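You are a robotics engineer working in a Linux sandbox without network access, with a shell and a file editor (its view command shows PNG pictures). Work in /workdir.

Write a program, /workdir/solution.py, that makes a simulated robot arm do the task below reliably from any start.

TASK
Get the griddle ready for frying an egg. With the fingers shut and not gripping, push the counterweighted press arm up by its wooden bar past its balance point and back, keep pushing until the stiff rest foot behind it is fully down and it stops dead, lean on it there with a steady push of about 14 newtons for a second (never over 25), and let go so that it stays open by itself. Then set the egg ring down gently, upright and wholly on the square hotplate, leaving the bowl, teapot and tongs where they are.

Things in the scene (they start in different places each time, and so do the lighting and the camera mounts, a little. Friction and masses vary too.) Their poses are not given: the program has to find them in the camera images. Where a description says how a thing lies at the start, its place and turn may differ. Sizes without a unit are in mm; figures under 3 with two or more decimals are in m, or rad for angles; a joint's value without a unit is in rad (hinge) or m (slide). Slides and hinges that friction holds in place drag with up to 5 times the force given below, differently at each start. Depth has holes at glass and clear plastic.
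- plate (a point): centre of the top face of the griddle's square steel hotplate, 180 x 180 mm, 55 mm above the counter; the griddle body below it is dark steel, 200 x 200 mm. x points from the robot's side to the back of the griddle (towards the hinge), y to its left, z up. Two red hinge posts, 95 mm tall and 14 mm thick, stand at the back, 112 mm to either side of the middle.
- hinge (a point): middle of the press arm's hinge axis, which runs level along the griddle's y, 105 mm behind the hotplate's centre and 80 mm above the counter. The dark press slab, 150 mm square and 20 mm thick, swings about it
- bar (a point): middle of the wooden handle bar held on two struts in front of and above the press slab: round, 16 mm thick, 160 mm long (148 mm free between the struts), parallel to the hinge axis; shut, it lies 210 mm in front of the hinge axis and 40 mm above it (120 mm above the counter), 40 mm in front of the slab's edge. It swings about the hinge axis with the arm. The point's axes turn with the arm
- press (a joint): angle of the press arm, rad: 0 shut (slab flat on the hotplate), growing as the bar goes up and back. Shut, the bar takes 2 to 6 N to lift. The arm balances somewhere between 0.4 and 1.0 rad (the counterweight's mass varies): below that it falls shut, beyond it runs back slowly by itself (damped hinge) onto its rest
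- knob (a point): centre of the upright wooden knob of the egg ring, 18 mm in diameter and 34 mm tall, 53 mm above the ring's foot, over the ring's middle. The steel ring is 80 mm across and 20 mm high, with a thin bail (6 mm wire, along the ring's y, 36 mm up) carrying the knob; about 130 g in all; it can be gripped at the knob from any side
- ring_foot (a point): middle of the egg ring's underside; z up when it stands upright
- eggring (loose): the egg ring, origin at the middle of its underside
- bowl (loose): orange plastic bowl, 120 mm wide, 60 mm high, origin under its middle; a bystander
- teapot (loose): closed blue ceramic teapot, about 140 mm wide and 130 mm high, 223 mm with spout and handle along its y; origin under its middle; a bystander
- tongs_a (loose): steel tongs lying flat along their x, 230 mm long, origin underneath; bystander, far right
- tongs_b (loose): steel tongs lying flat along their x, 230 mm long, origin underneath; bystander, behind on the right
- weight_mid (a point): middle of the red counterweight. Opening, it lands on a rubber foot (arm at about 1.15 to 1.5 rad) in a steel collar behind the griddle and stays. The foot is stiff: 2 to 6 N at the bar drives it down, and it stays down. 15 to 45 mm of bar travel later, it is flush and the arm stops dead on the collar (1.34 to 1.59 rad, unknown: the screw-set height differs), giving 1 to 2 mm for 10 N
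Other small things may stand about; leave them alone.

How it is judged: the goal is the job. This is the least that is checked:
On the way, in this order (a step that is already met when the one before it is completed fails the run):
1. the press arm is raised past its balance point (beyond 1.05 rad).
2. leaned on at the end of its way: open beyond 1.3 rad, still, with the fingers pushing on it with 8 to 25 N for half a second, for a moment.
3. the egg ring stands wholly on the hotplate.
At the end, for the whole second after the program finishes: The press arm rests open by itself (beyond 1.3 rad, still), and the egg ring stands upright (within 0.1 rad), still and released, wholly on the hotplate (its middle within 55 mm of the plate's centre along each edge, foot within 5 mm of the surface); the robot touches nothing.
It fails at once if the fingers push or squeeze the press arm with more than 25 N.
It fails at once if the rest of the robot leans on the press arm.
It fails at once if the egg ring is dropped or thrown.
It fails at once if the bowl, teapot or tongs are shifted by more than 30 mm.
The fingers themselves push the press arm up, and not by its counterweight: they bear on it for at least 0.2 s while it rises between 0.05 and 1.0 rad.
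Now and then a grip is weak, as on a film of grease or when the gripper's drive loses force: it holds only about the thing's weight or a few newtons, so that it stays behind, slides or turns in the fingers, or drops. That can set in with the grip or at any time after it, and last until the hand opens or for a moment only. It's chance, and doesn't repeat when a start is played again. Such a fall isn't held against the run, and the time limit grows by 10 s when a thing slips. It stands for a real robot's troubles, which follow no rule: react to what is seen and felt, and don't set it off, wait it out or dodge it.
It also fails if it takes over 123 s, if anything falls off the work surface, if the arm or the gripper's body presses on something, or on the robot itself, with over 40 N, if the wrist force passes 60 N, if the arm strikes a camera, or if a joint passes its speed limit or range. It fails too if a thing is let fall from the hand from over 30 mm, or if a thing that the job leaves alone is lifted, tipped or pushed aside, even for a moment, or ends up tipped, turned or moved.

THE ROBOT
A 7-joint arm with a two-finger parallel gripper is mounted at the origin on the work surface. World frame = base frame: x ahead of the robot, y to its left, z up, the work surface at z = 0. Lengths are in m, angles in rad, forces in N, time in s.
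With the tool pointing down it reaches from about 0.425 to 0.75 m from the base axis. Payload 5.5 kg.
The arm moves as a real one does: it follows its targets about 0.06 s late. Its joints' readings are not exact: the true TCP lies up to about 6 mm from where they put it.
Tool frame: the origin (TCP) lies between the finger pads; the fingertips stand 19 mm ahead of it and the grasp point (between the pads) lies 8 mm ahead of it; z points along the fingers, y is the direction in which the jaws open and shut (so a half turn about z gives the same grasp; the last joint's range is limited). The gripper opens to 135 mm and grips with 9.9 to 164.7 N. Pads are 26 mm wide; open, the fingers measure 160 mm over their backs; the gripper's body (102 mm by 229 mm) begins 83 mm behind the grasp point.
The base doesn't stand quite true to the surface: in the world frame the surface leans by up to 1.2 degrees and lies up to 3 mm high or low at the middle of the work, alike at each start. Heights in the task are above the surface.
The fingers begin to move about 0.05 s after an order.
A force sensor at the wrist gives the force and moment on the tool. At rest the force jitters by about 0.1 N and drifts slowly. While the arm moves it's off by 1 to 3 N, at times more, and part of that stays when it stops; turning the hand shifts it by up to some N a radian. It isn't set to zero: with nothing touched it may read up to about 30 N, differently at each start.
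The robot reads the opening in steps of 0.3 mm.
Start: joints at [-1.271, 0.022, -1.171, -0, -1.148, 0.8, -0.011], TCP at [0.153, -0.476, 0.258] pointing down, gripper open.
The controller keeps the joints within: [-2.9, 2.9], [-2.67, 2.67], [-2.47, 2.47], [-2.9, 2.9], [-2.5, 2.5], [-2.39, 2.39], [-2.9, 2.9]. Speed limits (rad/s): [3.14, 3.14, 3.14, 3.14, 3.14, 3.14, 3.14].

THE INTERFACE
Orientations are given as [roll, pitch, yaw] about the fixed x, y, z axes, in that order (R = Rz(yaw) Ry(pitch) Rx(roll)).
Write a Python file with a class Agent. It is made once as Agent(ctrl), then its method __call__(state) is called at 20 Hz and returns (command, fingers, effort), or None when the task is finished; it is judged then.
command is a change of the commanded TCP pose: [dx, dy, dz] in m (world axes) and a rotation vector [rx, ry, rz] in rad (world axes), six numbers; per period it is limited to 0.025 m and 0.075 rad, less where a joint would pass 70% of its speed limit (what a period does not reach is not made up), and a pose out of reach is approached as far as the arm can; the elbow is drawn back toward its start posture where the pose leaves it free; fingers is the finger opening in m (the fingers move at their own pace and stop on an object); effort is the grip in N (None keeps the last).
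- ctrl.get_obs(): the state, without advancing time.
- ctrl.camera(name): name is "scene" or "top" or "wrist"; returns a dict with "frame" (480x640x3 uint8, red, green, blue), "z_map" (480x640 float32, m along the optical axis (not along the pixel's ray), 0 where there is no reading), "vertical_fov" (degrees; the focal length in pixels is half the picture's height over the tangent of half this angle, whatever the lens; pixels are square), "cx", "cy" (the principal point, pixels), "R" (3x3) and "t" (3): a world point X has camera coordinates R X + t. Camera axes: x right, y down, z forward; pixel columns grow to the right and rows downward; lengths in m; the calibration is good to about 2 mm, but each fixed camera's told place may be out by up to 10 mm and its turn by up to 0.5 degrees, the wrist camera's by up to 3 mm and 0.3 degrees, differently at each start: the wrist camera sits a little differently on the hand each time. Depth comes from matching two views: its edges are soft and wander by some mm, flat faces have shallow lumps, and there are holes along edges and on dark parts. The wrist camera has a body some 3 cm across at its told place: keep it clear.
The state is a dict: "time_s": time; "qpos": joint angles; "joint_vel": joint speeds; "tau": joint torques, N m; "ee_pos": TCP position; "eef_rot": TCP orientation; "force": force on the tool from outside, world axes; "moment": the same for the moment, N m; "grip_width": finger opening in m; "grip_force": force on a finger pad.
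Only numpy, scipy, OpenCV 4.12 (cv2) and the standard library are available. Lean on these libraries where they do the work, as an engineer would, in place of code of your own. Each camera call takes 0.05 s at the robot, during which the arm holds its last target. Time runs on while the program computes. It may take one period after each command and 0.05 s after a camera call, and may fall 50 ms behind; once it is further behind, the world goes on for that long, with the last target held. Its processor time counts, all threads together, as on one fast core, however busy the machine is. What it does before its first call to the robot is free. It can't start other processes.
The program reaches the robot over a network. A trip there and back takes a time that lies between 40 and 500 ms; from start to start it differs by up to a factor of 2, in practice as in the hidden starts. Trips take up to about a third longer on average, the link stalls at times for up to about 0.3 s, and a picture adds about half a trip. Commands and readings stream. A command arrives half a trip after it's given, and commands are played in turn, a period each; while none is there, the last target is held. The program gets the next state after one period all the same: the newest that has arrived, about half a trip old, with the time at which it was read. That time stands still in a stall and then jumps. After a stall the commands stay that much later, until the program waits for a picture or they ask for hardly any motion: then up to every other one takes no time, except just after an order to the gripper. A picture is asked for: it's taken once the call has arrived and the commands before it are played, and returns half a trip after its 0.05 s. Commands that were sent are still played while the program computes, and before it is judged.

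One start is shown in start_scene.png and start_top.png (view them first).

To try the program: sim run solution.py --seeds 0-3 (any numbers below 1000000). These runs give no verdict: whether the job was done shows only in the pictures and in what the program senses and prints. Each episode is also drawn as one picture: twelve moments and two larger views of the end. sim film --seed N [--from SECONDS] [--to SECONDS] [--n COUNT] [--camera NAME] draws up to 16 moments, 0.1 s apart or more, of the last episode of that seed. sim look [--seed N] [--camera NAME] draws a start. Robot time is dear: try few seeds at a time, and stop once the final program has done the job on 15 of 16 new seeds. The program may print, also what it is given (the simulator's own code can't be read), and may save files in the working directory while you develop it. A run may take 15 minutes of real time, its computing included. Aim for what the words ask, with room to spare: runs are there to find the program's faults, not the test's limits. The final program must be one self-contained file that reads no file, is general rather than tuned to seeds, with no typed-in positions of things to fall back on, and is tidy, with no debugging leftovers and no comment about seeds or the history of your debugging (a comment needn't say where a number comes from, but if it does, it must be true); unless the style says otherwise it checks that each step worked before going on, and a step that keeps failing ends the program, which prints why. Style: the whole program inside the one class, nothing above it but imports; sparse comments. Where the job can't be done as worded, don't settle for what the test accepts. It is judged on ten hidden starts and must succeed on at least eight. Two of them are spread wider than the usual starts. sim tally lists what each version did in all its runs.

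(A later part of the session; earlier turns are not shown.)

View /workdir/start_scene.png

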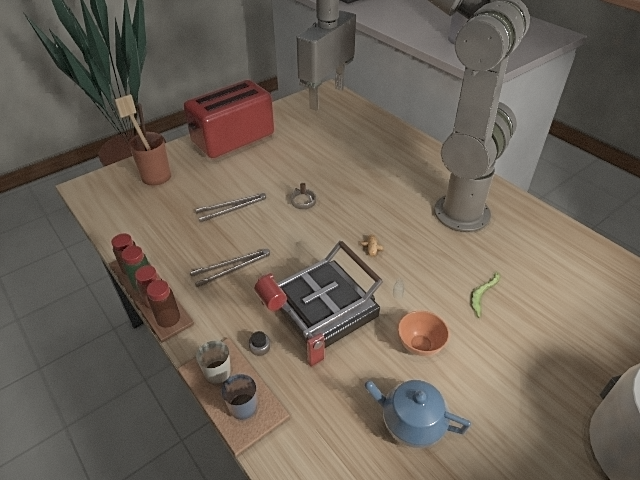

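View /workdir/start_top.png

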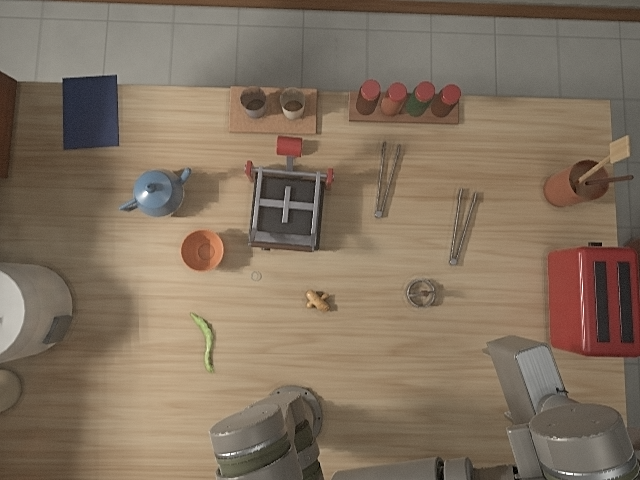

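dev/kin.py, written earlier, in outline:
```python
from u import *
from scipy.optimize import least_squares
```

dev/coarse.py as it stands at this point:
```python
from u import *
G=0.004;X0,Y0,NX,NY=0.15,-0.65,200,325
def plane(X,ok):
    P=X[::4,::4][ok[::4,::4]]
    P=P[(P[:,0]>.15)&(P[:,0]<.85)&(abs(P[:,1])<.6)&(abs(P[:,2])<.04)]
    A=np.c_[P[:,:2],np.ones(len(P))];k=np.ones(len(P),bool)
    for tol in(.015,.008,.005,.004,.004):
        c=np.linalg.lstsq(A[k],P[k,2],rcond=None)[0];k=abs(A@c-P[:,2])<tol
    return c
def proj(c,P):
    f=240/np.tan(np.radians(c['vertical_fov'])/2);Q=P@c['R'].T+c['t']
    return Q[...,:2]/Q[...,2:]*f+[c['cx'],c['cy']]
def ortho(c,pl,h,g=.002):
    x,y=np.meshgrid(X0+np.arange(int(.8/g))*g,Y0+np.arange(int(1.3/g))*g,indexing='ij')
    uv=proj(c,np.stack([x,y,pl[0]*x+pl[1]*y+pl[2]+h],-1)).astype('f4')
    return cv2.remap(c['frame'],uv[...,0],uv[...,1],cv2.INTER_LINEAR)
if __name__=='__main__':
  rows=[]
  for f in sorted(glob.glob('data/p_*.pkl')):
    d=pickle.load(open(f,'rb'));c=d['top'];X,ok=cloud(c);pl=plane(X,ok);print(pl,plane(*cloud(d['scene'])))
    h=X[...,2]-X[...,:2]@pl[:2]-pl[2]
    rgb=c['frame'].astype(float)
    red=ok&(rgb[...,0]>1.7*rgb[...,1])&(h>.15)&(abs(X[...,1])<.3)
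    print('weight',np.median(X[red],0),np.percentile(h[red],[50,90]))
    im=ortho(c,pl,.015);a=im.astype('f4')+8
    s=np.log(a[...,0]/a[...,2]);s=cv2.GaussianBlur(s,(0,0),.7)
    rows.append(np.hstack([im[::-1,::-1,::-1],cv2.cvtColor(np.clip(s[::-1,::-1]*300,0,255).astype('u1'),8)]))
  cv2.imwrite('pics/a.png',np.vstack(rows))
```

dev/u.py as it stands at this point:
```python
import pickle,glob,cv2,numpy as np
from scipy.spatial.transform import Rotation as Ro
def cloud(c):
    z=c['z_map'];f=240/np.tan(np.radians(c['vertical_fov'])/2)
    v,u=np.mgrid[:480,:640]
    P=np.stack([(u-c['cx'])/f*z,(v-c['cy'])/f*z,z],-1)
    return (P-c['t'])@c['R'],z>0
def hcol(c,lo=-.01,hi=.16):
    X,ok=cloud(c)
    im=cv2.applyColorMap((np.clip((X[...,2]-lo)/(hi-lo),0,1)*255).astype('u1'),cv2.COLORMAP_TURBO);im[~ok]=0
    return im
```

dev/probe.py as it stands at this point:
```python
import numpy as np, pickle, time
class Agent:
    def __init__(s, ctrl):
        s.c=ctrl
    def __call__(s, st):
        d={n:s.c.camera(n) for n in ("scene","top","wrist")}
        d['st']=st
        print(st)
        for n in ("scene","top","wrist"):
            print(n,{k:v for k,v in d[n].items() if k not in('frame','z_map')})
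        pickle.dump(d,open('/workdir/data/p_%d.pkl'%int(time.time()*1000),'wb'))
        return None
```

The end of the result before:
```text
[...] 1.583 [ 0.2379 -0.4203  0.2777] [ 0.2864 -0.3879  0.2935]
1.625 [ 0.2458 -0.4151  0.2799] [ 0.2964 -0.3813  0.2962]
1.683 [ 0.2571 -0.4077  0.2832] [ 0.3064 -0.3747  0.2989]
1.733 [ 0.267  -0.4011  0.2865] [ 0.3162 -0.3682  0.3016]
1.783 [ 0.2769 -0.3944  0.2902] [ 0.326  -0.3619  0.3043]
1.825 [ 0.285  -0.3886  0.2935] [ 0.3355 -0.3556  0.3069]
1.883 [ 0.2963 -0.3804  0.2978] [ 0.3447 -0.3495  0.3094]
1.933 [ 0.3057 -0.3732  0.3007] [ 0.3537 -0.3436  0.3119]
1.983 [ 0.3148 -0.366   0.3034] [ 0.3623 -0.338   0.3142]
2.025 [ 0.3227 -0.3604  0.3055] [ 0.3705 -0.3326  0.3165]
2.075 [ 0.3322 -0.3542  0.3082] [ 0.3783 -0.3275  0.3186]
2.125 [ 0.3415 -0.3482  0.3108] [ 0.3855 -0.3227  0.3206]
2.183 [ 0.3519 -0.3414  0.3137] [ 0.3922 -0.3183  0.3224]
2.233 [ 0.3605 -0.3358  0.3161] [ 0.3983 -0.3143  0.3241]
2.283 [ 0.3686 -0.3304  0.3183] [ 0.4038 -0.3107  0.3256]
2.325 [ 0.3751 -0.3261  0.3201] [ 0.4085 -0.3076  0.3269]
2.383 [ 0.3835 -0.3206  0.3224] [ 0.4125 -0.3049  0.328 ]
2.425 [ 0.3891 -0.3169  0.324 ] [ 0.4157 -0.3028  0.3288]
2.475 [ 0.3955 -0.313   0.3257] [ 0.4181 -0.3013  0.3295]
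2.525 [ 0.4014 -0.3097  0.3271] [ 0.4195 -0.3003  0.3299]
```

```bash
cd /workdir; cat > dev/ik.py <<'E'
from kin import *
L=np.load('data/L.npy');q0=np.array([-1.271,.022,-1.171,0,-1.148,.8,-.011])
def tool(y,t):return (Ro.from_euler('z',y)*Ro.from_euler('y',np.pi-t)).as_matrix()
def ik(p,R,q=None,n=300):
    q=q0.copy() if q is None else q.copy()
    if n==300:q[0]=np.arctan2(p[1],p[0])
    for i in range(n):
        pp,RR,ps,ax=fk(q,L,True);J=np.vstack([np.cross(ax,pp-ps).T,ax.T])
        e=np.r_[p-pp,Ro.from_matrix(R@RR.T).as_rotvec()];Ji=np.linalg.pinv(J,1e-3)
        dq=Ji@e*.3+.1*(np.eye(7)-Ji@J)@(q0-q);q+=dq*min(1,.1/abs(dq).max())
    return q,ps
if __name__=='__main__':
  for p,y,t in(([.45,.02,.2],.15,.6),([.45,.02,.2],.15,.85),([.72,-.1,.31],-.3,.3),([.4,-.28,.14],.2,.35)):
    print(ik(np.array(p),tool(y,t))[0].round(2))
  for x in(.37,.40,.43,.46):
    for yy,yaw in((0,0),(0,.35),(0,-.35),(-.15,.3)):
      for t in(.45,.55,.65):
        q,ps=ik(np.array([x,yy,.09]),tool(yaw,t));print(x,yy,yaw,t,q.round(2),ps[5].round(2))
  from coarse import *
  log,pics=pickle.load(open(sorted(glob.glob('data/e_*'))[0],'rb'))
  for c in [c for n,c,s in pics if n=='wrist'][:5]+[pics[0][1]]:
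    X,ok=cloud(c);pl=plane(X,ok);h=X[...,2]-X[...,:2]@pl[:2]-pl[2]
    k=ok&(h>.119)&(h<.14)&(X[...,0]<.5)&(abs(X[...,1]+.03)<.12)&(X[...,0]>.38)
    P=X[k];m=P.mean(0);v=np.linalg.svd(P-m,full_matrices=False)[2][0]
    print(pl.round(4),pl@[.5,0,1],m.round(4),np.arctan(-v[0]/v[1]).round(4),np.percentile(h[k],[50,90]),np.median(c['frame'][k],0))
E
python3 dev/ik.py
```

```text
[-0.2  -0.92 -2.09  0.2  -1.3   0.1  -0.32]
[-0.76 -1.34 -2.39  0.64 -1.51 -0.01 -0.76]
[-0.11  0.32 -0.83 -0.06 -0.86  0.83  0.18]
[-0.97 -0.29 -1.74  0.32 -1.14  0.41 -1.15]
0.37 0 0 0.45 [-0.04 -1.03 -2.29  0.02 -1.41  0.01 -0.04] [0.2  0.01 0.45]
0.37 0 0 0.55 [-0.06 -1.19 -2.38  0.03 -1.5  -0.11 -0.06] [0.16 0.01 0.43]
0.37 0 0 0.65 [-0.12 -1.35 -2.47  0.08 -1.63 -0.25 -0.11] [0.13 0.01 0.41]
0.37 0 0.35 0.45 [-0.52 -0.96 -2.27  0.34 -1.4   0.13 -0.83] [ 0.21 -0.05  0.45]
0.37 0 0.35 0.55 [-0.77 -1.1  -2.37  0.49 -1.49  0.12 -1.04] [ 0.18 -0.07  0.43]
0.37 0 0.35 0.65 [-1.1  -1.2  -2.46  0.66 -1.64  0.1  -1.29] [ 0.15 -0.08  0.41]
0.37 0 -0.35 0.45 [ 0.44 -0.97 -2.3  -0.31 -1.33  0.16  0.76] [0.21 0.06 0.45]
0.37 0 -0.35 0.55 [ 0.66 -1.11 -2.41 -0.46 -1.39  0.14  0.96] [0.17 0.07 0.43]
0.37 0 -0.35 0.65 [ 0.96 -1.19 -2.51 -0.63 -1.53  0.09  1.21] [0.14 0.09 0.4 ]
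0.37 -0.15 0.3 0.45 [-0.99 -0.68 -2.15  0.43 -1.26  0.29 -1.27] [ 0.21 -0.2   0.45]
0.37 -0.15 0.3 0.55 [-1.17 -0.74 -2.23  0.55 -1.27  0.31 -1.44] [ 0.18 -0.21  0.43]
0.37 -0.15 0.3 0.65 [-1.35 -0.77 -2.31  0.65 -1.3   0.35 -1.61] [ 0.15 -0.22  0.41]
0.4 0 0 0.45 [-0.03 -0.92 -2.25  0.02 -1.32  0.03 -0.03] [0.23 0.01 0.45]
0.4 0 0 0.55 [-0.05 -1.07 -2.35  0.03 -1.4  -0.09 -0.05] [0.19 0.01 0.43]
0.4 0 0 0.65 [-0.08 -1.22 -2.44  0.05 -1.5  -0.23 -0.08] [0.16 0.01 0.41]
0.4 0 0.35 0.45 [-0.44 -0.85 -2.22  0.32 -1.31  0.13 -0.78] [ 0.24 -0.05  0.45]
0.4 0 0.35 0.55 [-0.64 -0.98 -2.33  0.45 -1.37  0.1  -0.96] [ 0.21 -0.07  0.43]
0.4 0 0.35 0.65 [-0.91 -1.11 -2.44  0.61 -1.47  0.1  -1.18] [ 0.18 -0.08  0.41]
0.4 0 -0.35 0.45 [ 0.37 -0.87 -2.26 -0.3  -1.24  0.17  0.72] [0.24 0.06 0.45]
0.4 0 -0.35 0.55 [ 0.55 -1.02 -2.39 -0.43 -1.26  0.16  0.89] [0.2  0.08 0.43]
0.4 0 -0.35 0.65 [ 0.78 -1.16 -2.51 -0.58 -1.32  0.17  1.09] [0.17 0.09 0.4 ]
0.4 -0.15 0.3 0.45 [-0.9  -0.6  -2.1   0.42 -1.2   0.27 -1.2 ] [ 0.24 -0.2   0.45]
0.4 -0.15 0.3 0.55 [-1.06 -0.67 -2.2   0.54 -1.21  0.29 -1.37] [ 0.21 -0.21  0.43]
0.4 -0.15 0.3 0.65 [-1.23 -0.71 -2.28  0.65 -1.23  0.32 -1.53] [ 0.17 -0.22  0.41]
0.43 0 0 0.45 [-0.03 -0.81 -2.21  0.01 -1.24  0.05 -0.03] [0.26 0.01 0.45]
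0.43 0 0 0.55 [-0.04 -0.95 -2.31  0.02 -1.3  -0.07 -0.04] [0.22 0.01 0.43]
0.43 0 0 0.65 [-0.06 -1.1  -2.41  0.04 -1.38 -0.2  -0.06] [0.19 0.01 0.41]
0.43 0 0.35 0.45 [-0.38 -0.74 -2.17  0.3  -1.24  0.13 -0.74] [ 0.27 -0.05  0.45]
0.43 0 0.35 0.55 [-0.55 -0.87 -2.29  0.43 -1.28  0.1  -0.9 ] [ 0.24 -0.07  0.43]
0.43 0 0.35 0.65 [-0.76 -1.   -2.41  0.58 -1.34  0.1  -1.1 ] [ 0.21 -0.08  0.41]
0.43 0 -0.35 0.45 [ 0.32 -0.76 -2.21 -0.28 -1.16  0.17  0.69] [0.27 0.06 0.45]
0.43 0 -0.35 0.55 [ 0.46 -0.91 -2.35 -0.4  -1.16  0.17  0.84] [0.23 0.08 0.43]
0.43 0 -0.35 0.65 [ 0.64 -1.07 -2.48 -0.54 -1.17  0.2   1.01] [0.2  0.09 0.4 ]
0.43 -0.15 0.3 0.45 [-0.82 -0.52 -2.06  0.41 -1.15  0.26 -1.14] [ 0.27 -0.2   0.45]
0.43 -0.15 0.3 0.55 [-0.97 -0.59 -2.15  0.53 -1.16  0.26 -1.3 ] [ 0.24 -0.21  0.43]
0.43 -0.15 0.3 0.65 [-1.12 -0.65 -2.25  0.65 -1.16  0.29 -1.47] [ 0.2  -0.22  0.41]
0.46 0 0 0.45 [-0.02 -0.7  -2.16  0.01 -1.17  0.06 -0.03] [0.29 0.01 0.45]
0.46 0 0 0.55 [-0.03 -0.84 -2.27  0.02 -1.21 -0.05 -0.03] [0.25 0.01 0.43]
0.46 0 0 0.65 [-0.04 -0.98 -2.38  0.03 -1.27 -0.17 -0.05] [0.22 0.01 0.41]
0.46 0 0.35 0.45 [-0.34 -0.63 -2.12  0.29 -1.17  0.13 -0.71] [ 0.3  -0.05  0.45]
0.46 0 0.35 0.55 [-0.47 -0.75 -2.23  0.41 -1.2   0.09 -0.86] [ 0.27 -0.07  0.43]
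0.46 0 0.35 0.65 [-0.65 -0.88 -2.36  0.55 -1.23  0.09 -1.04] [ 0.24 -0.08  0.41]
0.46 0 -0.35 0.45 [ 0.28 -0.65 -2.16 -0.27 -1.09  0.18  0.66] [0.3  0.06 0.45]
0.46 0 -0.35 0.55 [ 0.4  -0.8  -2.3  -0.39 -1.07  0.17  0.8 ] [0.26 0.08 0.43]
0.46 0 -0.35 0.65 [ 0.54 -0.95 -2.44 -0.52 -1.04  0.21  0.96] [0.23 0.09 0.4 ]
0.46 -0.15 0.3 0.45 [-0.75 -0.44 -2.    0.4  -1.11  0.25 -1.09] [ 0.3  -0.2   0.45]
0.46 -0.15 0.3 0.55 [-0.88 -0.51 -2.1   0.52 -1.11  0.24 -1.25] [ 0.27 -0.21  0.43]
0.46 -0.15 0.3 0.65 [-1.02 -0.57 -2.2   0.64 -1.11  0.27 -1.41] [ 0.23 -0.22  0.41]
[-0.0175  0.008   0.013 ] 0.004295308688191153 [ 0.4407 -0.0357  0.131 ] -0.2275 [0.12662908 0.1281204 ] [93. 72. 63.]
[-0.0169  0.0082  0.0125] 0.004067411244946717 [ 0.4403 -0.0382  0.1309] -0.2158 [0.12672185 0.12809767] [98. 76. 67.]
[-0.0177  0.0113  0.0118] 0.002956858673107396 [ 0.438  -0.0386  0.1291] -0.217 [0.12612978 0.1277667 ] [104.  79.  69.]
[-0.017   0.0136  0.011 ] 0.0025319436248386635 [ 0.4361 -0.0413  0.1278] -0.2166 [0.12530882 0.12755164] [99. 75. 65.]
[-0.0148  0.0142  0.0106] 0.003232132259063286 [ 0.4368 -0.0386  0.1276] -0.2157 [0.12430193 0.12677263] [101.  77.  67.]
[-0.0108  0.0118  0.0141] 0.008667578686979082 [ 0.454  -0.0339  0.1293] -0.249 [0.12020674 0.12220572] [76. 59. 49.]
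```

```bash
cd /workdir; cat > solution.py <<'E'
from collections import deque

import cv2
import numpy as np
from scipy.optimize import least_squares
from scipy.spatial.transform import Rotation


class Agent:
    """Opens the griddle's press, leans on it, then sets the egg ring on the hotplate.

    The griddle frame has its origin on the counter under the hotplate's centre.
    """

    DT = 0.05
    UP = np.array([0.0, 0.0, 1.0])

    HINGE = np.array([0.105, 0.0, 0.080])
    BAR_REACH = float(np.hypot(0.210, 0.040))
    BAR_RISE = float(np.arctan2(0.040, 0.210))
    BAR_RADIUS = 0.008
    PLATE_TOP = 0.055
    RING_RADIUS = 0.039
    KNOB_TOP = 0.070

    FINGER_HALF = 0.012
    GRASP_AHEAD = 0.008
    GRASP_HEIGHT = 0.060
    CARRY_TILT = 0.3
    LEAN_TILT = 0.2
    OPENING = 0.06
    GRIP = 25.0
    LEAN = 14.0

    MAP_CORNER = np.array([0.15, -0.65])
    MAP_SIZE = np.array([0.80, 1.30])

    class Failed(Exception):
        pass

    def __init__(self, ctrl):
        self.ctrl = ctrl
        self.recent = deque(maxlen=40)
        self.fingers = 0.135
        self.steps = self.job()

    def __call__(self, state):
        if not self.recent:
            self.pos, self.rot = self.pose_of(state)
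        if not self.recent or state["time_s"] > self.state["time_s"]:
            self.recent.append(state)
        self.state = state
        try:
            return next(self.steps, None)
        except self.Failed as why:
            print("Stopped:", why)
            return None

    def job(self):
        top = self.survey()
        self.find_griddle(top)
        spots = self.ring_candidates(top)
        yield from self.open_press()
        yield from self.fetch(spots)

    # ---- motion

    @staticmethod
    def pose_of(state):
        return np.array(state["ee_pos"]), Rotation.from_euler("xyz", state["eef_rot"])

    @staticmethod
    def tool(yaw, tilt):
        """Pointing down, tipped forward by tilt, with the camera on the near side."""
        return Rotation.from_euler("ZY", [yaw, np.pi - tilt])

    def step(self, pos=None, rot=None):
        pos = self.pos if pos is None else pos
        rot = self.rot if rot is None else rot
        command = np.r_[pos - self.pos, (rot * self.rot.inv()).as_rotvec()]
        self.pos, self.rot = pos, rot
        return command, self.fingers, self.GRIP

    def wait(self, seconds):
        for _ in range(round(seconds / self.DT)):
            yield self.step()

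    def ramp(self, seconds):
        u = np.linspace(0, 1, int(seconds / self.DT) + 2)[1:]
        return u * u * (3 - 2 * u)

    def glide(self, pos, rot=None, speed=0.25, watch=None):
        """Straight move; returns False as soon as watch() objects."""
        pos0, rot0 = self.pos, self.rot
        turn = np.zeros(3) if rot is None else (rot * rot0.inv()).as_rotvec()
        seconds = max(np.linalg.norm(pos - pos0) / speed, np.linalg.norm(turn) / 0.7, 0.3)
        for u in self.ramp(1.5 * seconds):
            if watch and watch():
                return False
            yield self.step(pos0 + u * (pos - pos0), Rotation.from_rotvec(u * turn) * rot0)
        return True

    def still(self, count=4):
        track = np.array([s["ee_pos"] for s in list(self.recent)[-count:]])
        return np.ptp(track, axis=0).max() < 0.0003

    def settle(self):
        """Waits for the arm; if it comes to rest elsewhere, adopts that pose and returns False."""
        for tick in range(80):
            yield self.step()
            pos, rot = self.pose_of(self.state)
            there = (np.linalg.norm(pos - self.pos) < 0.003
                     and (rot * self.rot.inv()).magnitude() < 0.015)
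            if self.still() and there:
                return True
            if self.still() and tick > 30:
                break
        self.pos, self.rot = pos, rot
        return False

    def move(self, pos, rot=None, speed=0.25):
        rot = self.rot if rot is None else rot
        for _ in range(3):
            yield from self.glide(pos, rot, speed)
            if (yield from self.settle()):
                return
        raise self.Failed(f"the arm cannot reach {np.round(pos, 3)}")

    def force(self, count=2):
        return np.mean([s["force"] for s in list(self.recent)[-count:]], axis=0)

    def tare(self):
        yield from self.wait(0.3)
        self.zero = self.force(6)

    def load(self, count=2):
        return np.linalg.norm(self.force(count) - self.zero)

    # ---- pictures

    def shoot(self, name):
        """A picture, with a world point and a height above the counter for each pixel."""
        cam = dict(self.ctrl.camera(name))
        cam["f"] = 240 / np.tan(np.radians(cam["vertical_fov"]) / 2)
        v, u = np.nonzero(cam["z_map"] > 0)
        z = cam["z_map"][v, u]
        local = np.c_[(u - cam["cx"]) / cam["f"] * z, (v - cam["cy"]) / cam["f"] * z, z]
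        cam["points"] = (local - cam["t"]) @ cam["R"]
        cam["rgb"] = cam["frame"][v, u].astype(np.float32)
        cam["plane"] = self.fit_counter(cam["points"][::15])
        cam["height"] = cam["points"][:, 2] - self.level(cam["plane"], cam["points"])
        return cam

    def fit_counter(self, points):
        inside = (np.abs(points[:, :2] - [0.5, 0]) < [0.35, 0.6]).all(axis=1)
        points = points[inside & (np.abs(points[:, 2]) < 0.035)]
        if len(points) < 200:
            raise self.Failed("the counter is not in view")
        design = np.c_[points[:, :2], np.ones(len(points))]
        plane = np.array([0, 0, np.median(points[:, 2])])
        for tolerance in (0.015, 0.008, 0.005, 0.003, 0.003):
            near = np.abs(design @ plane - points[:, 2]) < tolerance
            plane = np.linalg.lstsq(design[near], points[near, 2], rcond=None)[0]
        return plane

    @staticmethod
    def level(plane, points):
        return points[..., :2] @ plane[:2] + plane[2]

    def overhead(self, cam, height, cell):
        """The picture redrawn as a map of the level at the given height."""
        rows, cols = np.round(self.MAP_SIZE / cell).astype(int)
        xy = self.MAP_CORNER + cell * np.moveaxis(np.mgrid[:rows, :cols], 0, -1)
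        local = np.dstack([xy, self.level(cam["plane"], xy) + height]) @ cam["R"].T + cam["t"]
        uv = local[..., :2] / local[..., 2:] * cam["f"] + [cam["cx"], cam["cy"]]
        return cv2.remap(cam["frame"], uv.astype(np.float32), None, cv2.INTER_LINEAR)

    def height_map(self, cam, cell):
        shape = np.round(self.MAP_SIZE / cell).astype(int)
        index = np.round((cam["points"][:, :2] - self.MAP_CORNER) / cell).astype(int)
        inside = ((index >= 0) & (index < shape)).all(axis=1)
        heights = np.zeros(shape, np.float32)
        np.maximum.at(heights, tuple(index[inside].T), cam["height"][inside].astype(np.float32))
        return heights

    def survey(self):
        top = self.shoot("top")
        self.counter = top["plane"]
        return top

    # ---- griddle

    def set_griddle(self, centre, yaw, plane):
        normal = np.array([-plane[0], -plane[1], 1.0])
        lean = Rotation.from_rotvec(np.cross(self.UP, normal / np.linalg.norm(normal)))
        self.yaw = yaw
        self.axes = lean * Rotation.from_euler("z", yaw)
        self.origin = np.r_[centre[:2], self.level(plane, centre)]

    def to_world(self, points):
        return self.axes.apply(points) + self.origin

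    def to_griddle(self, points):
        return (points - self.origin) @ self.axes.as_matrix()

    def find_griddle(self, top):
        """Matches the shut griddle's relief against the overhead height map."""
        cell = 0.005
        heights = np.minimum(self.height_map(top, cell), 0.2)
        grid = cell * np.moveaxis(np.mgrid[-40:41, -40:41], 0, -1)
        best = (0, None, None)
        for yaw in np.arange(-0.9, 0.91, 0.05):
            x = grid @ [np.cos(yaw), np.sin(yaw)]
            y = np.abs(grid @ [-np.sin(yaw), np.cos(yaw)])
            relief = np.zeros(x.shape, np.float32)
            relief[(np.abs(x) < 0.1) & (y < 0.1)] = 0.05
            relief[(np.abs(x - 0.02) < 0.09) & (y < 0.087)] = 0.083
            relief[(np.abs(x - 0.105) < 0.02) & (np.abs(y - 0.112) < 0.009)] = 0.095
            relief[(np.abs(x + 0.105) < 0.009) & (y < 0.085)] = 0.125
            relief[(np.abs(x - 0.16) < 0.02) & (y < 0.03)] = 0.19
            match = cv2.matchTemplate(heights, relief, cv2.TM_CCOEFF_NORMED)
            _, score, _, (col, row) = cv2.minMaxLoc(match)
            if score > best[0]:
                best = (score, self.MAP_CORNER + cell * np.array([row + 40, col + 40]), yaw)
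        print("coarse griddle", best)
        if best[0] < 0.55:
            raise self.Failed("the griddle was not found")
        self.set_griddle(best[1], best[2], top["plane"])

    def refine_griddle(self):
        """Fits the shut bar in a close view and places the griddle frame by it."""
        cam = self.shoot("wrist")
        self.counter = cam["plane"]
        self.set_griddle(self.origin, self.yaw, self.counter)
        points = self.to_griddle(cam["points"])
        near = (np.abs(points - [-0.105, 0, 0.123]) < [0.045, 0.12, 0.011]).all(axis=1)
        points = points[near]
        if len(points) < 500:
            raise self.Failed("the bar is not where the griddle was seen")
        middle = np.mean(np.percentile(points[:, 1], [1, 99]))
        wood = points[np.abs(points[:, 1] - middle) < 0.065][::3]

        def misfit(v):
            across = wood[:, 0] - v[0] + v[2] * (wood[:, 1] - middle)
            return np.hypot(across, wood[:, 2] - v[1]) - self.BAR_RADIUS

        start = [np.median(wood[:, 0]), 0.120, -np.polyfit(wood[:, 1], wood[:, 0], 1)[0]]
        x, z, slope = least_squares(misfit, start, loss="soft_l1", f_scale=0.001).x
        print("bar", x, middle, z, slope, np.ptp(np.percentile(points[:, 1], [1, 99])))
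        if abs(z - 0.120) > 0.007:
            raise self.Failed("the bar is not at the height of a shut press")
        turn = np.arctan(slope)
        centre = self.to_world([x + 0.105 * np.cos(turn), middle + 0.105 * np.sin(turn), 0])
        self.set_griddle(centre, self.yaw + turn, self.counter)

    def press_angle(self, name):
        """The press's angle, from the underside of its slab; 0 if that is not in view."""
        x, y, z = (self.to_griddle(self.shoot(name)["points"]) - self.HINGE).T
        reach = np.hypot(x, z)
        slab = (np.abs(y) < 0.06) & (reach > 0.07) & (reach < 0.15) & (z > 0.025) & (x < 0.02)
        if slab.sum() < 100:
            return 0.0
        return float(np.median(np.arctan2(z[slab], -x[slab]) + np.arcsin(0.025 / reach[slab])))

    # ---- press

    def push_pose(self, angle):
        """Hand pose with the side of the shut fingers against the bar at this press angle."""
        swing = angle + self.BAR_RISE
        bar = self.HINGE + self.BAR_REACH * np.array([-np.cos(swing), 0, np.sin(swing)])
        tilt = np.interp(angle, [0.55, 1.1], [self.lift_tilt, self.LEAN_TILT])
        # The fingers draw out as they lift, so that friction helps instead of wedging them.
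        depth = np.interp(angle, [-0.07, 0.6], [0.020, 0.002])
        rot = self.tool(0, tilt)
        tcp = bar + rot.apply([self.FINGER_HALF + self.BAR_RADIUS, 0, depth])
        return self.to_world(tcp), self.axes * rot

    def choose_lift_tilt(self):
        """The flattest hand that does not fold the elbow to its limit."""
        for self.lift_tilt in np.arange(0.65, 0.39, -0.01):
            pos, rot = self.push_pose(-0.07)
            wrist = pos - rot.apply([0, 0, 0.396])
            if np.linalg.norm(wrist - [0, 0, 0.279]) > 0.27:
                break

    def swing(self, start, stop, seconds, limit):
        for u in self.ramp(seconds):
            if self.load() > limit:
                return False
            yield self.step(*self.push_pose(start + u * (stop - start)))
        return True

    def open_press(self):
        self.fingers = 0.0
        self.choose_lift_tilt()
        view = self.to_world([-0.115, 0, 0.215])
        yield from self.glide(np.r_[self.pos[:2] + [0.1, 0.04], 0.3])
        yield from self.glide(view + [0, 0, 0.06], self.push_pose(0)[1])
        yield from self.move(view)
        self.refine_griddle()
        self.choose_lift_tilt()
        print("tilt", self.lift_tilt, self.origin, self.yaw)
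        pos, rot = self.push_pose(-0.07)
        yield from self.move(pos - rot.apply([0, 0, 0.07]), rot)
        yield from self.tare()
        if not (yield from self.glide(pos, rot, 0.05, lambda: self.load() > 6)):
            raise self.Failed("blocked")
        yield from self.settle()
        yield from self.tare()
        if not (yield from self.swing(-0.07, 1.12, 9.0, 18)):
            raise self.Failed("jam")
        yield from self.settle()
        yield from self.swing(1.12, 1.08, 0.4, 99)
        yield from self.settle()
        print("angle", self.press_angle("wrist"))
        yield from self.tare()
        yield from self.swing(1.08, 1.27, 3.0, 12)
        angle = 1.27
        while self.load() < 8.5 and angle < 1.66:
            angle += 0.003 * self.DT / self.BAR_REACH
            yield self.step(*self.push_pose(angle))
        for _ in range(5):
            yield from self.wait(1.0)
            print("lean", angle, self.load(5))
            angle += np.clip((self.LEAN - self.load(5)) / 8000, -0.001, 0.001) / self.BAR_REACH
            yield self.step(*self.push_pose(angle))
        yield from self.swing(angle, angle - 0.06, 1.0, 99)
        yield from self.move(self.pos + self.axes.apply([-0.08, 0, 0.02]))
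        print("angle", self.press_angle("wrist"), self.load())

    # ---- ring

    def ring_candidates(self, cam):
        """Places where the picture has an edge all round a low circle of the ring's size."""
        cell, margin = 0.002, 24
        grey = cv2.cvtColor(self.overhead(cam, 0.015, cell), cv2.COLOR_RGB2GRAY)
        shade = np.pad(np.log(grey.astype(np.float32) + 10), margin, mode="edge")
        down, across = (cv2.Sobel(shade, cv2.CV_32F, 1 - i, i, scale=0.125) for i in (1, 0))
        rows, cols = grey.shape
        score = np.zeros(grey.shape, np.float32)
        for bearing in np.linspace(0, 2 * np.pi, 24, endpoint=False):
            c, s = float(np.cos(bearing)), float(np.sin(bearing))
            edge = np.minimum(np.abs(c * down + s * across) / 0.15, 1)
            shifts = [(margin + round(r * c), margin + round(r * s)) for r in (18, 19, 20, 21)]
            score += np.max([edge[i:i + rows, j:j + cols] for i, j in shifts], axis=0) / 24
        spots = []
        for _ in range(12):
            _, peak, _, (col, row) = cv2.minMaxLoc(score)
            cv2.circle(score, (col, row), 20, 0, -1)
            spot = self.MAP_CORNER + cell * np.array([row, col])
            over = np.linalg.norm(cam["points"][:, :2] - spot, axis=1) < 0.045
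            if over.sum() > 50:
                print("  spot", spot, round(peak, 2), np.percentile(cam["height"][over], [50, 90, 99.5]).round(3))
                if peak > 0.5 and np.median(cam["height"][over]) < 0.02:
                    spots.append(spot)
        return spots

    def fetch(self, spots):
        spot = spots[0]
        self.fingers = self.OPENING
        rot = self.tool(self.yaw, self.CARRY_TILT)
        grasp = np.r_[spot, self.level(self.counter, spot) + self.GRASP_HEIGHT]
        hover = grasp - rot.apply([0, 0, 0.11])
        yield from self.glide(np.r_[hover[:2], 0.28], rot)
        yield from self.move(hover)
        cam = self.shoot("wrist")
        k = (np.linalg.norm(cam["points"][:, :2] - spot, axis=1) < 0.04) & (np.abs(cam["height"] - 0.07) < 0.006)
        knob = cam["points"][k].mean(axis=0)
        print("knob", knob, k.sum(), np.median(cam["height"][k]))
        grasp = np.r_[knob[:2], self.level(cam["plane"], knob) + self.GRASP_HEIGHT]
        tcp = grasp - rot.apply([0, 0, self.GRASP_AHEAD])
        yield from self.move(tcp + [0, 0, 0.04])
        self.shoot("wrist")
        yield from self.move(tcp, speed=0.08)
        self.fingers = 0.0
        yield from self.wait(1.5)
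        self.shoot("wrist")
        yield from self.move(tcp + [0, 0, 0.09], speed=0.1)
        self.shoot("wrist")
        rot = self.axes * self.tool(0, self.CARRY_TILT)
        goal = self.to_world([-0.012, 0, self.PLATE_TOP + self.GRASP_HEIGHT]) - rot.apply([0, 0, self.GRASP_AHEAD])
        yield from self.move(goal + [0, 0, 0.035], rot, 0.15)
        self.shoot("wrist")
        yield from self.move(goal + [0, 0, 0.008], rot, 0.05)
        yield from self.tare()
        while self.load() < 3 and self.pos[2] > goal[2] - 0.008:
            yield self.step(self.pos - [0, 0, 0.003 * self.DT])
        yield from self.wait(1)
        print("down", self.pos[2] - goal[2], self.load())
        self.fingers = self.OPENING
        yield from self.wait(1.5)
        yield from self.move(self.pos - rot.apply([0, 0, 0.1]))
        self.shoot("wrist")
E
cat > dev/offline.py <<'E'
import sys;sys.path.insert(0,'.')
from u import *;import time
from solution import Agent
class C:
    def camera(s,n):return s.c
tops=[pickle.load(open(f,'rb'))['top'] for f in sorted(glob.glob('data/p_*'))]
for t in tops:
    c=C();c.c=t;a=Agent(c);t0=time.process_time();top=a.survey();a.find_griddle(top);t1=time.process_time();print(a.ring_candidates(top),t1-t0,time.process_time()-t1)
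log,pics=pickle.load(open(sorted(glob.glob('data/e_*'))[0],'rb'))
for w in [c for n,c,s in pics if n=='wrist'][:5]:
    c=C();c.c=pics[0][1];a=Agent(c);a.find_griddle(a.survey());c.c=w;a.refine_griddle();print(a.origin,a.yaw)
E
python3 dev/offline.py
cat > dev/mk.py <<'E'
import sys
src=open('/workdir/solution.py').read().replace('class Agent:','class Base:')
src+='''

import pickle,time,zlib
class Rec:
    def __init__(s,c,a): s.c=c; s.a=a
    def get_obs(s): return s.c.get_obs()
    def camera(s,n):
        d=s.c.camera(n); s.a.pics.append((n,d,dict(s.a.state))); return d
class Agent(Base):
    def __init__(s,ctrl):
        s.pics=[];s.log=[];super().__init__(Rec(ctrl,s))
    def __call__(s,st):
        try: c=super().__call__(st)
        except Exception:
            import traceback;print(traceback.format_exc());c=None
        g=s.steps;names=[]
        while g is not None and hasattr(g,'gi_code'): names.append(g.gi_code.co_name);g=g.gi_yieldfrom
        s.log.append((dict(st),s.pos.copy(),getattr(s,'zero',np.zeros(3)),'/'.join(names[1:]),s.fingers))
        if c is None:
            f='/workdir/data/r_%d.pkl'%int(time.time()*1000);print(f)
            pickle.dump((s.log,s.pics,{k:getattr(s,k,None) for k in('origin','yaw','counter')}),open(f,'wb'))
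        return c
'''
if len(sys.argv)>1: src+=open(sys.argv[1]).read()
open('/workdir/dev/logged.py','w').write(src)
E
```

```text
coarse griddle (0.8075503706932068, array([0.575, 0.06 ]), np.float64(0.20000000000000095))
  spot [0.902 0.038] 0.98 [0.031 0.057 0.065]
  spot [ 0.392 -0.292] 0.97 [0.008 0.024 0.06 ]
  spot [0.656 0.036] 0.96 [0.076 0.082 0.089]
  spot [0.64 0.12] 0.95 [0.074 0.08  0.085]
  spot [0.902 0.156] 0.93 [0.032 0.056 0.066]
  spot [0.55  0.102] 0.92 [0.076 0.082 0.087]
  spot [0.568 0.016] 0.91 [0.079 0.084 0.089]
  spot [0.766 0.104] 0.87 [0.029 0.191 0.199]
  spot [ 0.898 -0.326] 0.82 [0.112 0.128 0.132]
  spot [ 0.904 -0.406] 0.77 [0.107 0.117 0.12 ]
  spot [ 0.878 -0.266] 0.77 [0.04  0.115 0.122]
  spot [0.722 0.046] 0.75 [0.035 0.19  0.197]
[array([ 0.392, -0.292])] 0.280624765 0.27653825600000004
coarse griddle (0.8314802646636963, array([ 0.555, -0.06 ]), np.float64(-0.1999999999999994))
  spot [ 0.634 -0.028] 0.97 [0.076 0.082 0.086]
  spot [ 0.618 -0.114] 0.96 [0.075 0.08  0.084]
  spot [0.486 0.238] 0.96 [0.006 0.017 0.058]
  spot [ 0.54  -0.008] 0.88 [0.077 0.084 0.089]
  spot [ 0.526 -0.094] 0.86 [0.078 0.083 0.087]
  spot [0.918 0.142] 0.8 [0.033 0.059 0.067]
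  spot [ 0.746 -0.092] 0.79 [0.165 0.197 0.201]
  spot [0.914 0.026] 0.77 [0.032 0.056 0.067]
  spot [ 0.912 -0.42 ] 0.71 [0.109 0.12  0.123]
  spot [ 0.474 -0.098] 0.69 [0.076 0.102 0.123]
  spot [0.498 0.022] 0.68 [0.073 0.107 0.122]
  spot [ 0.688 -0.06 ] 0.68 [0.08  0.195 0.2  ]
[array([0.486, 0.238])] 0.232725619 0.2774493010000001
coarse griddle (0.8207423090934753, array([0.555, 0.02 ]), np.float64(7.771561172376096e-16))
  spot [0.48  0.248] 0.98 [0.006 0.018 0.058]
  spot [0.626 0.054] 0.97 [0.076 0.081 0.086]
  spot [ 0.632 -0.028] 0.96 [0.075 0.08  0.085]
  spot [0.91  0.136] 0.92 [0.029 0.057 0.065]
  spot [ 0.536 -0.022] 0.91 [0.077 0.084 0.089]
  spot [0.532 0.056] 0.87 [0.077 0.085 0.089]
  spot [0.908 0.018] 0.81 [0.029 0.057 0.066]
  spot [0.752 0.036] 0.81 [0.039 0.194 0.2  ]
  spot [ 0.694 -0.016] 0.75 [0.044 0.193 0.201]
  spot [0.636 0.094] 0.71 [0.073 0.081 0.092]
  spot [0.69 0.07] 0.7 [0.043 0.193 0.2  ]
  spot [0.484 0.08 ] 0.68 [0.073 0.103 0.123]
[array([0.48 , 0.248])] 0.23556940199999987 0.2728142360000003
coarse griddle (0.8083421587944031, array([ 0.565, -0.12 ]), np.float64(-0.1999999999999994))
  spot [0.474 0.394] 0.97 [0.007 0.025 0.061]
  spot [ 0.644 -0.09 ] 0.96 [0.074 0.082 0.087]
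  spot [ 0.632 -0.178] 0.95 [0.075 0.082 0.086]
  spot [ 0.536 -0.156] 0.94 [0.078 0.084 0.088]
  spot [ 0.55  -0.076] 0.9 [0.078 0.085 0.089]
  spot [ 0.76 -0.16] 0.89 [0.089 0.186 0.195]
  spot [0.924 0.14 ] 0.77 [0.031 0.06  0.068]
  spot [ 0.486 -0.172] 0.73 [0.075 0.107 0.121]
  spot [ 0.512 -0.046] 0.73 [0.076 0.104 0.121]
  spot [ 0.896 -0.18 ] 0.7 [0.011 0.131 0.136]
  spot [ 0.896 -0.412] 0.7 [0.012 0.119 0.124]
  spot [0.92  0.024] 0.7 [0.032 0.055 0.062]
[array([0.474, 0.394]), array([ 0.896, -0.18 ]), array([ 0.896, -0.412])] 0.219673813 0.2818443860000004
coarse griddle (0.8466174602508545, array([ 0.555, -0.06 ]), np.float64(-0.1999999999999994))
bar -0.11921636303215602 0.002689495644295027 0.11937854277134104 -0.02609450266950827 0.16565022827137527
[ 0.54102454 -0.05721813  0.0031011 ] -0.2260885823051549
coarse griddle (0.8466174602508545, array([ 0.555, -0.06 ]), np.float64(-0.1999999999999994))
bar -0.11870039358050795 0.0026750252664375293 0.11956885011633549 -0.02351198520364382 0.16655487333325208
[ 0.54158754 -0.05707063  0.00283948] -0.22350765405960302
coarse griddle (0.8466174602508545, array([ 0.555, -0.06 ]), np.float64(-0.1999999999999994))
bar -0.11870539878382103 0.003330143594263542 0.11951401511296844 -0.018273960801863224 0.16464848198430587
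[ 0.54183355 -0.05589171  0.00155867] -0.21827192708819204
coarse griddle (0.8466174602508545, array([ 0.555, -0.06 ]), np.float64(-0.1999999999999994))
bar -0.11838431903490088 0.004068899473603192 0.11962244864920515 -0.017104996474688054 0.16372417616914126
[ 0.54232146 -0.055112    0.00103914] -0.21710332856902997
coarse griddle (0.8466174602508545, array([ 0.555, -0.06 ]), np.float64(-0.1999999999999994))
bar -0.11731841485357418 0.009104332274906653 0.11939952477814646 -0.012840859829272628 0.15996276373428442
[ 0.54446196 -0.04995177  0.00172016] -0.21284015413255336
```

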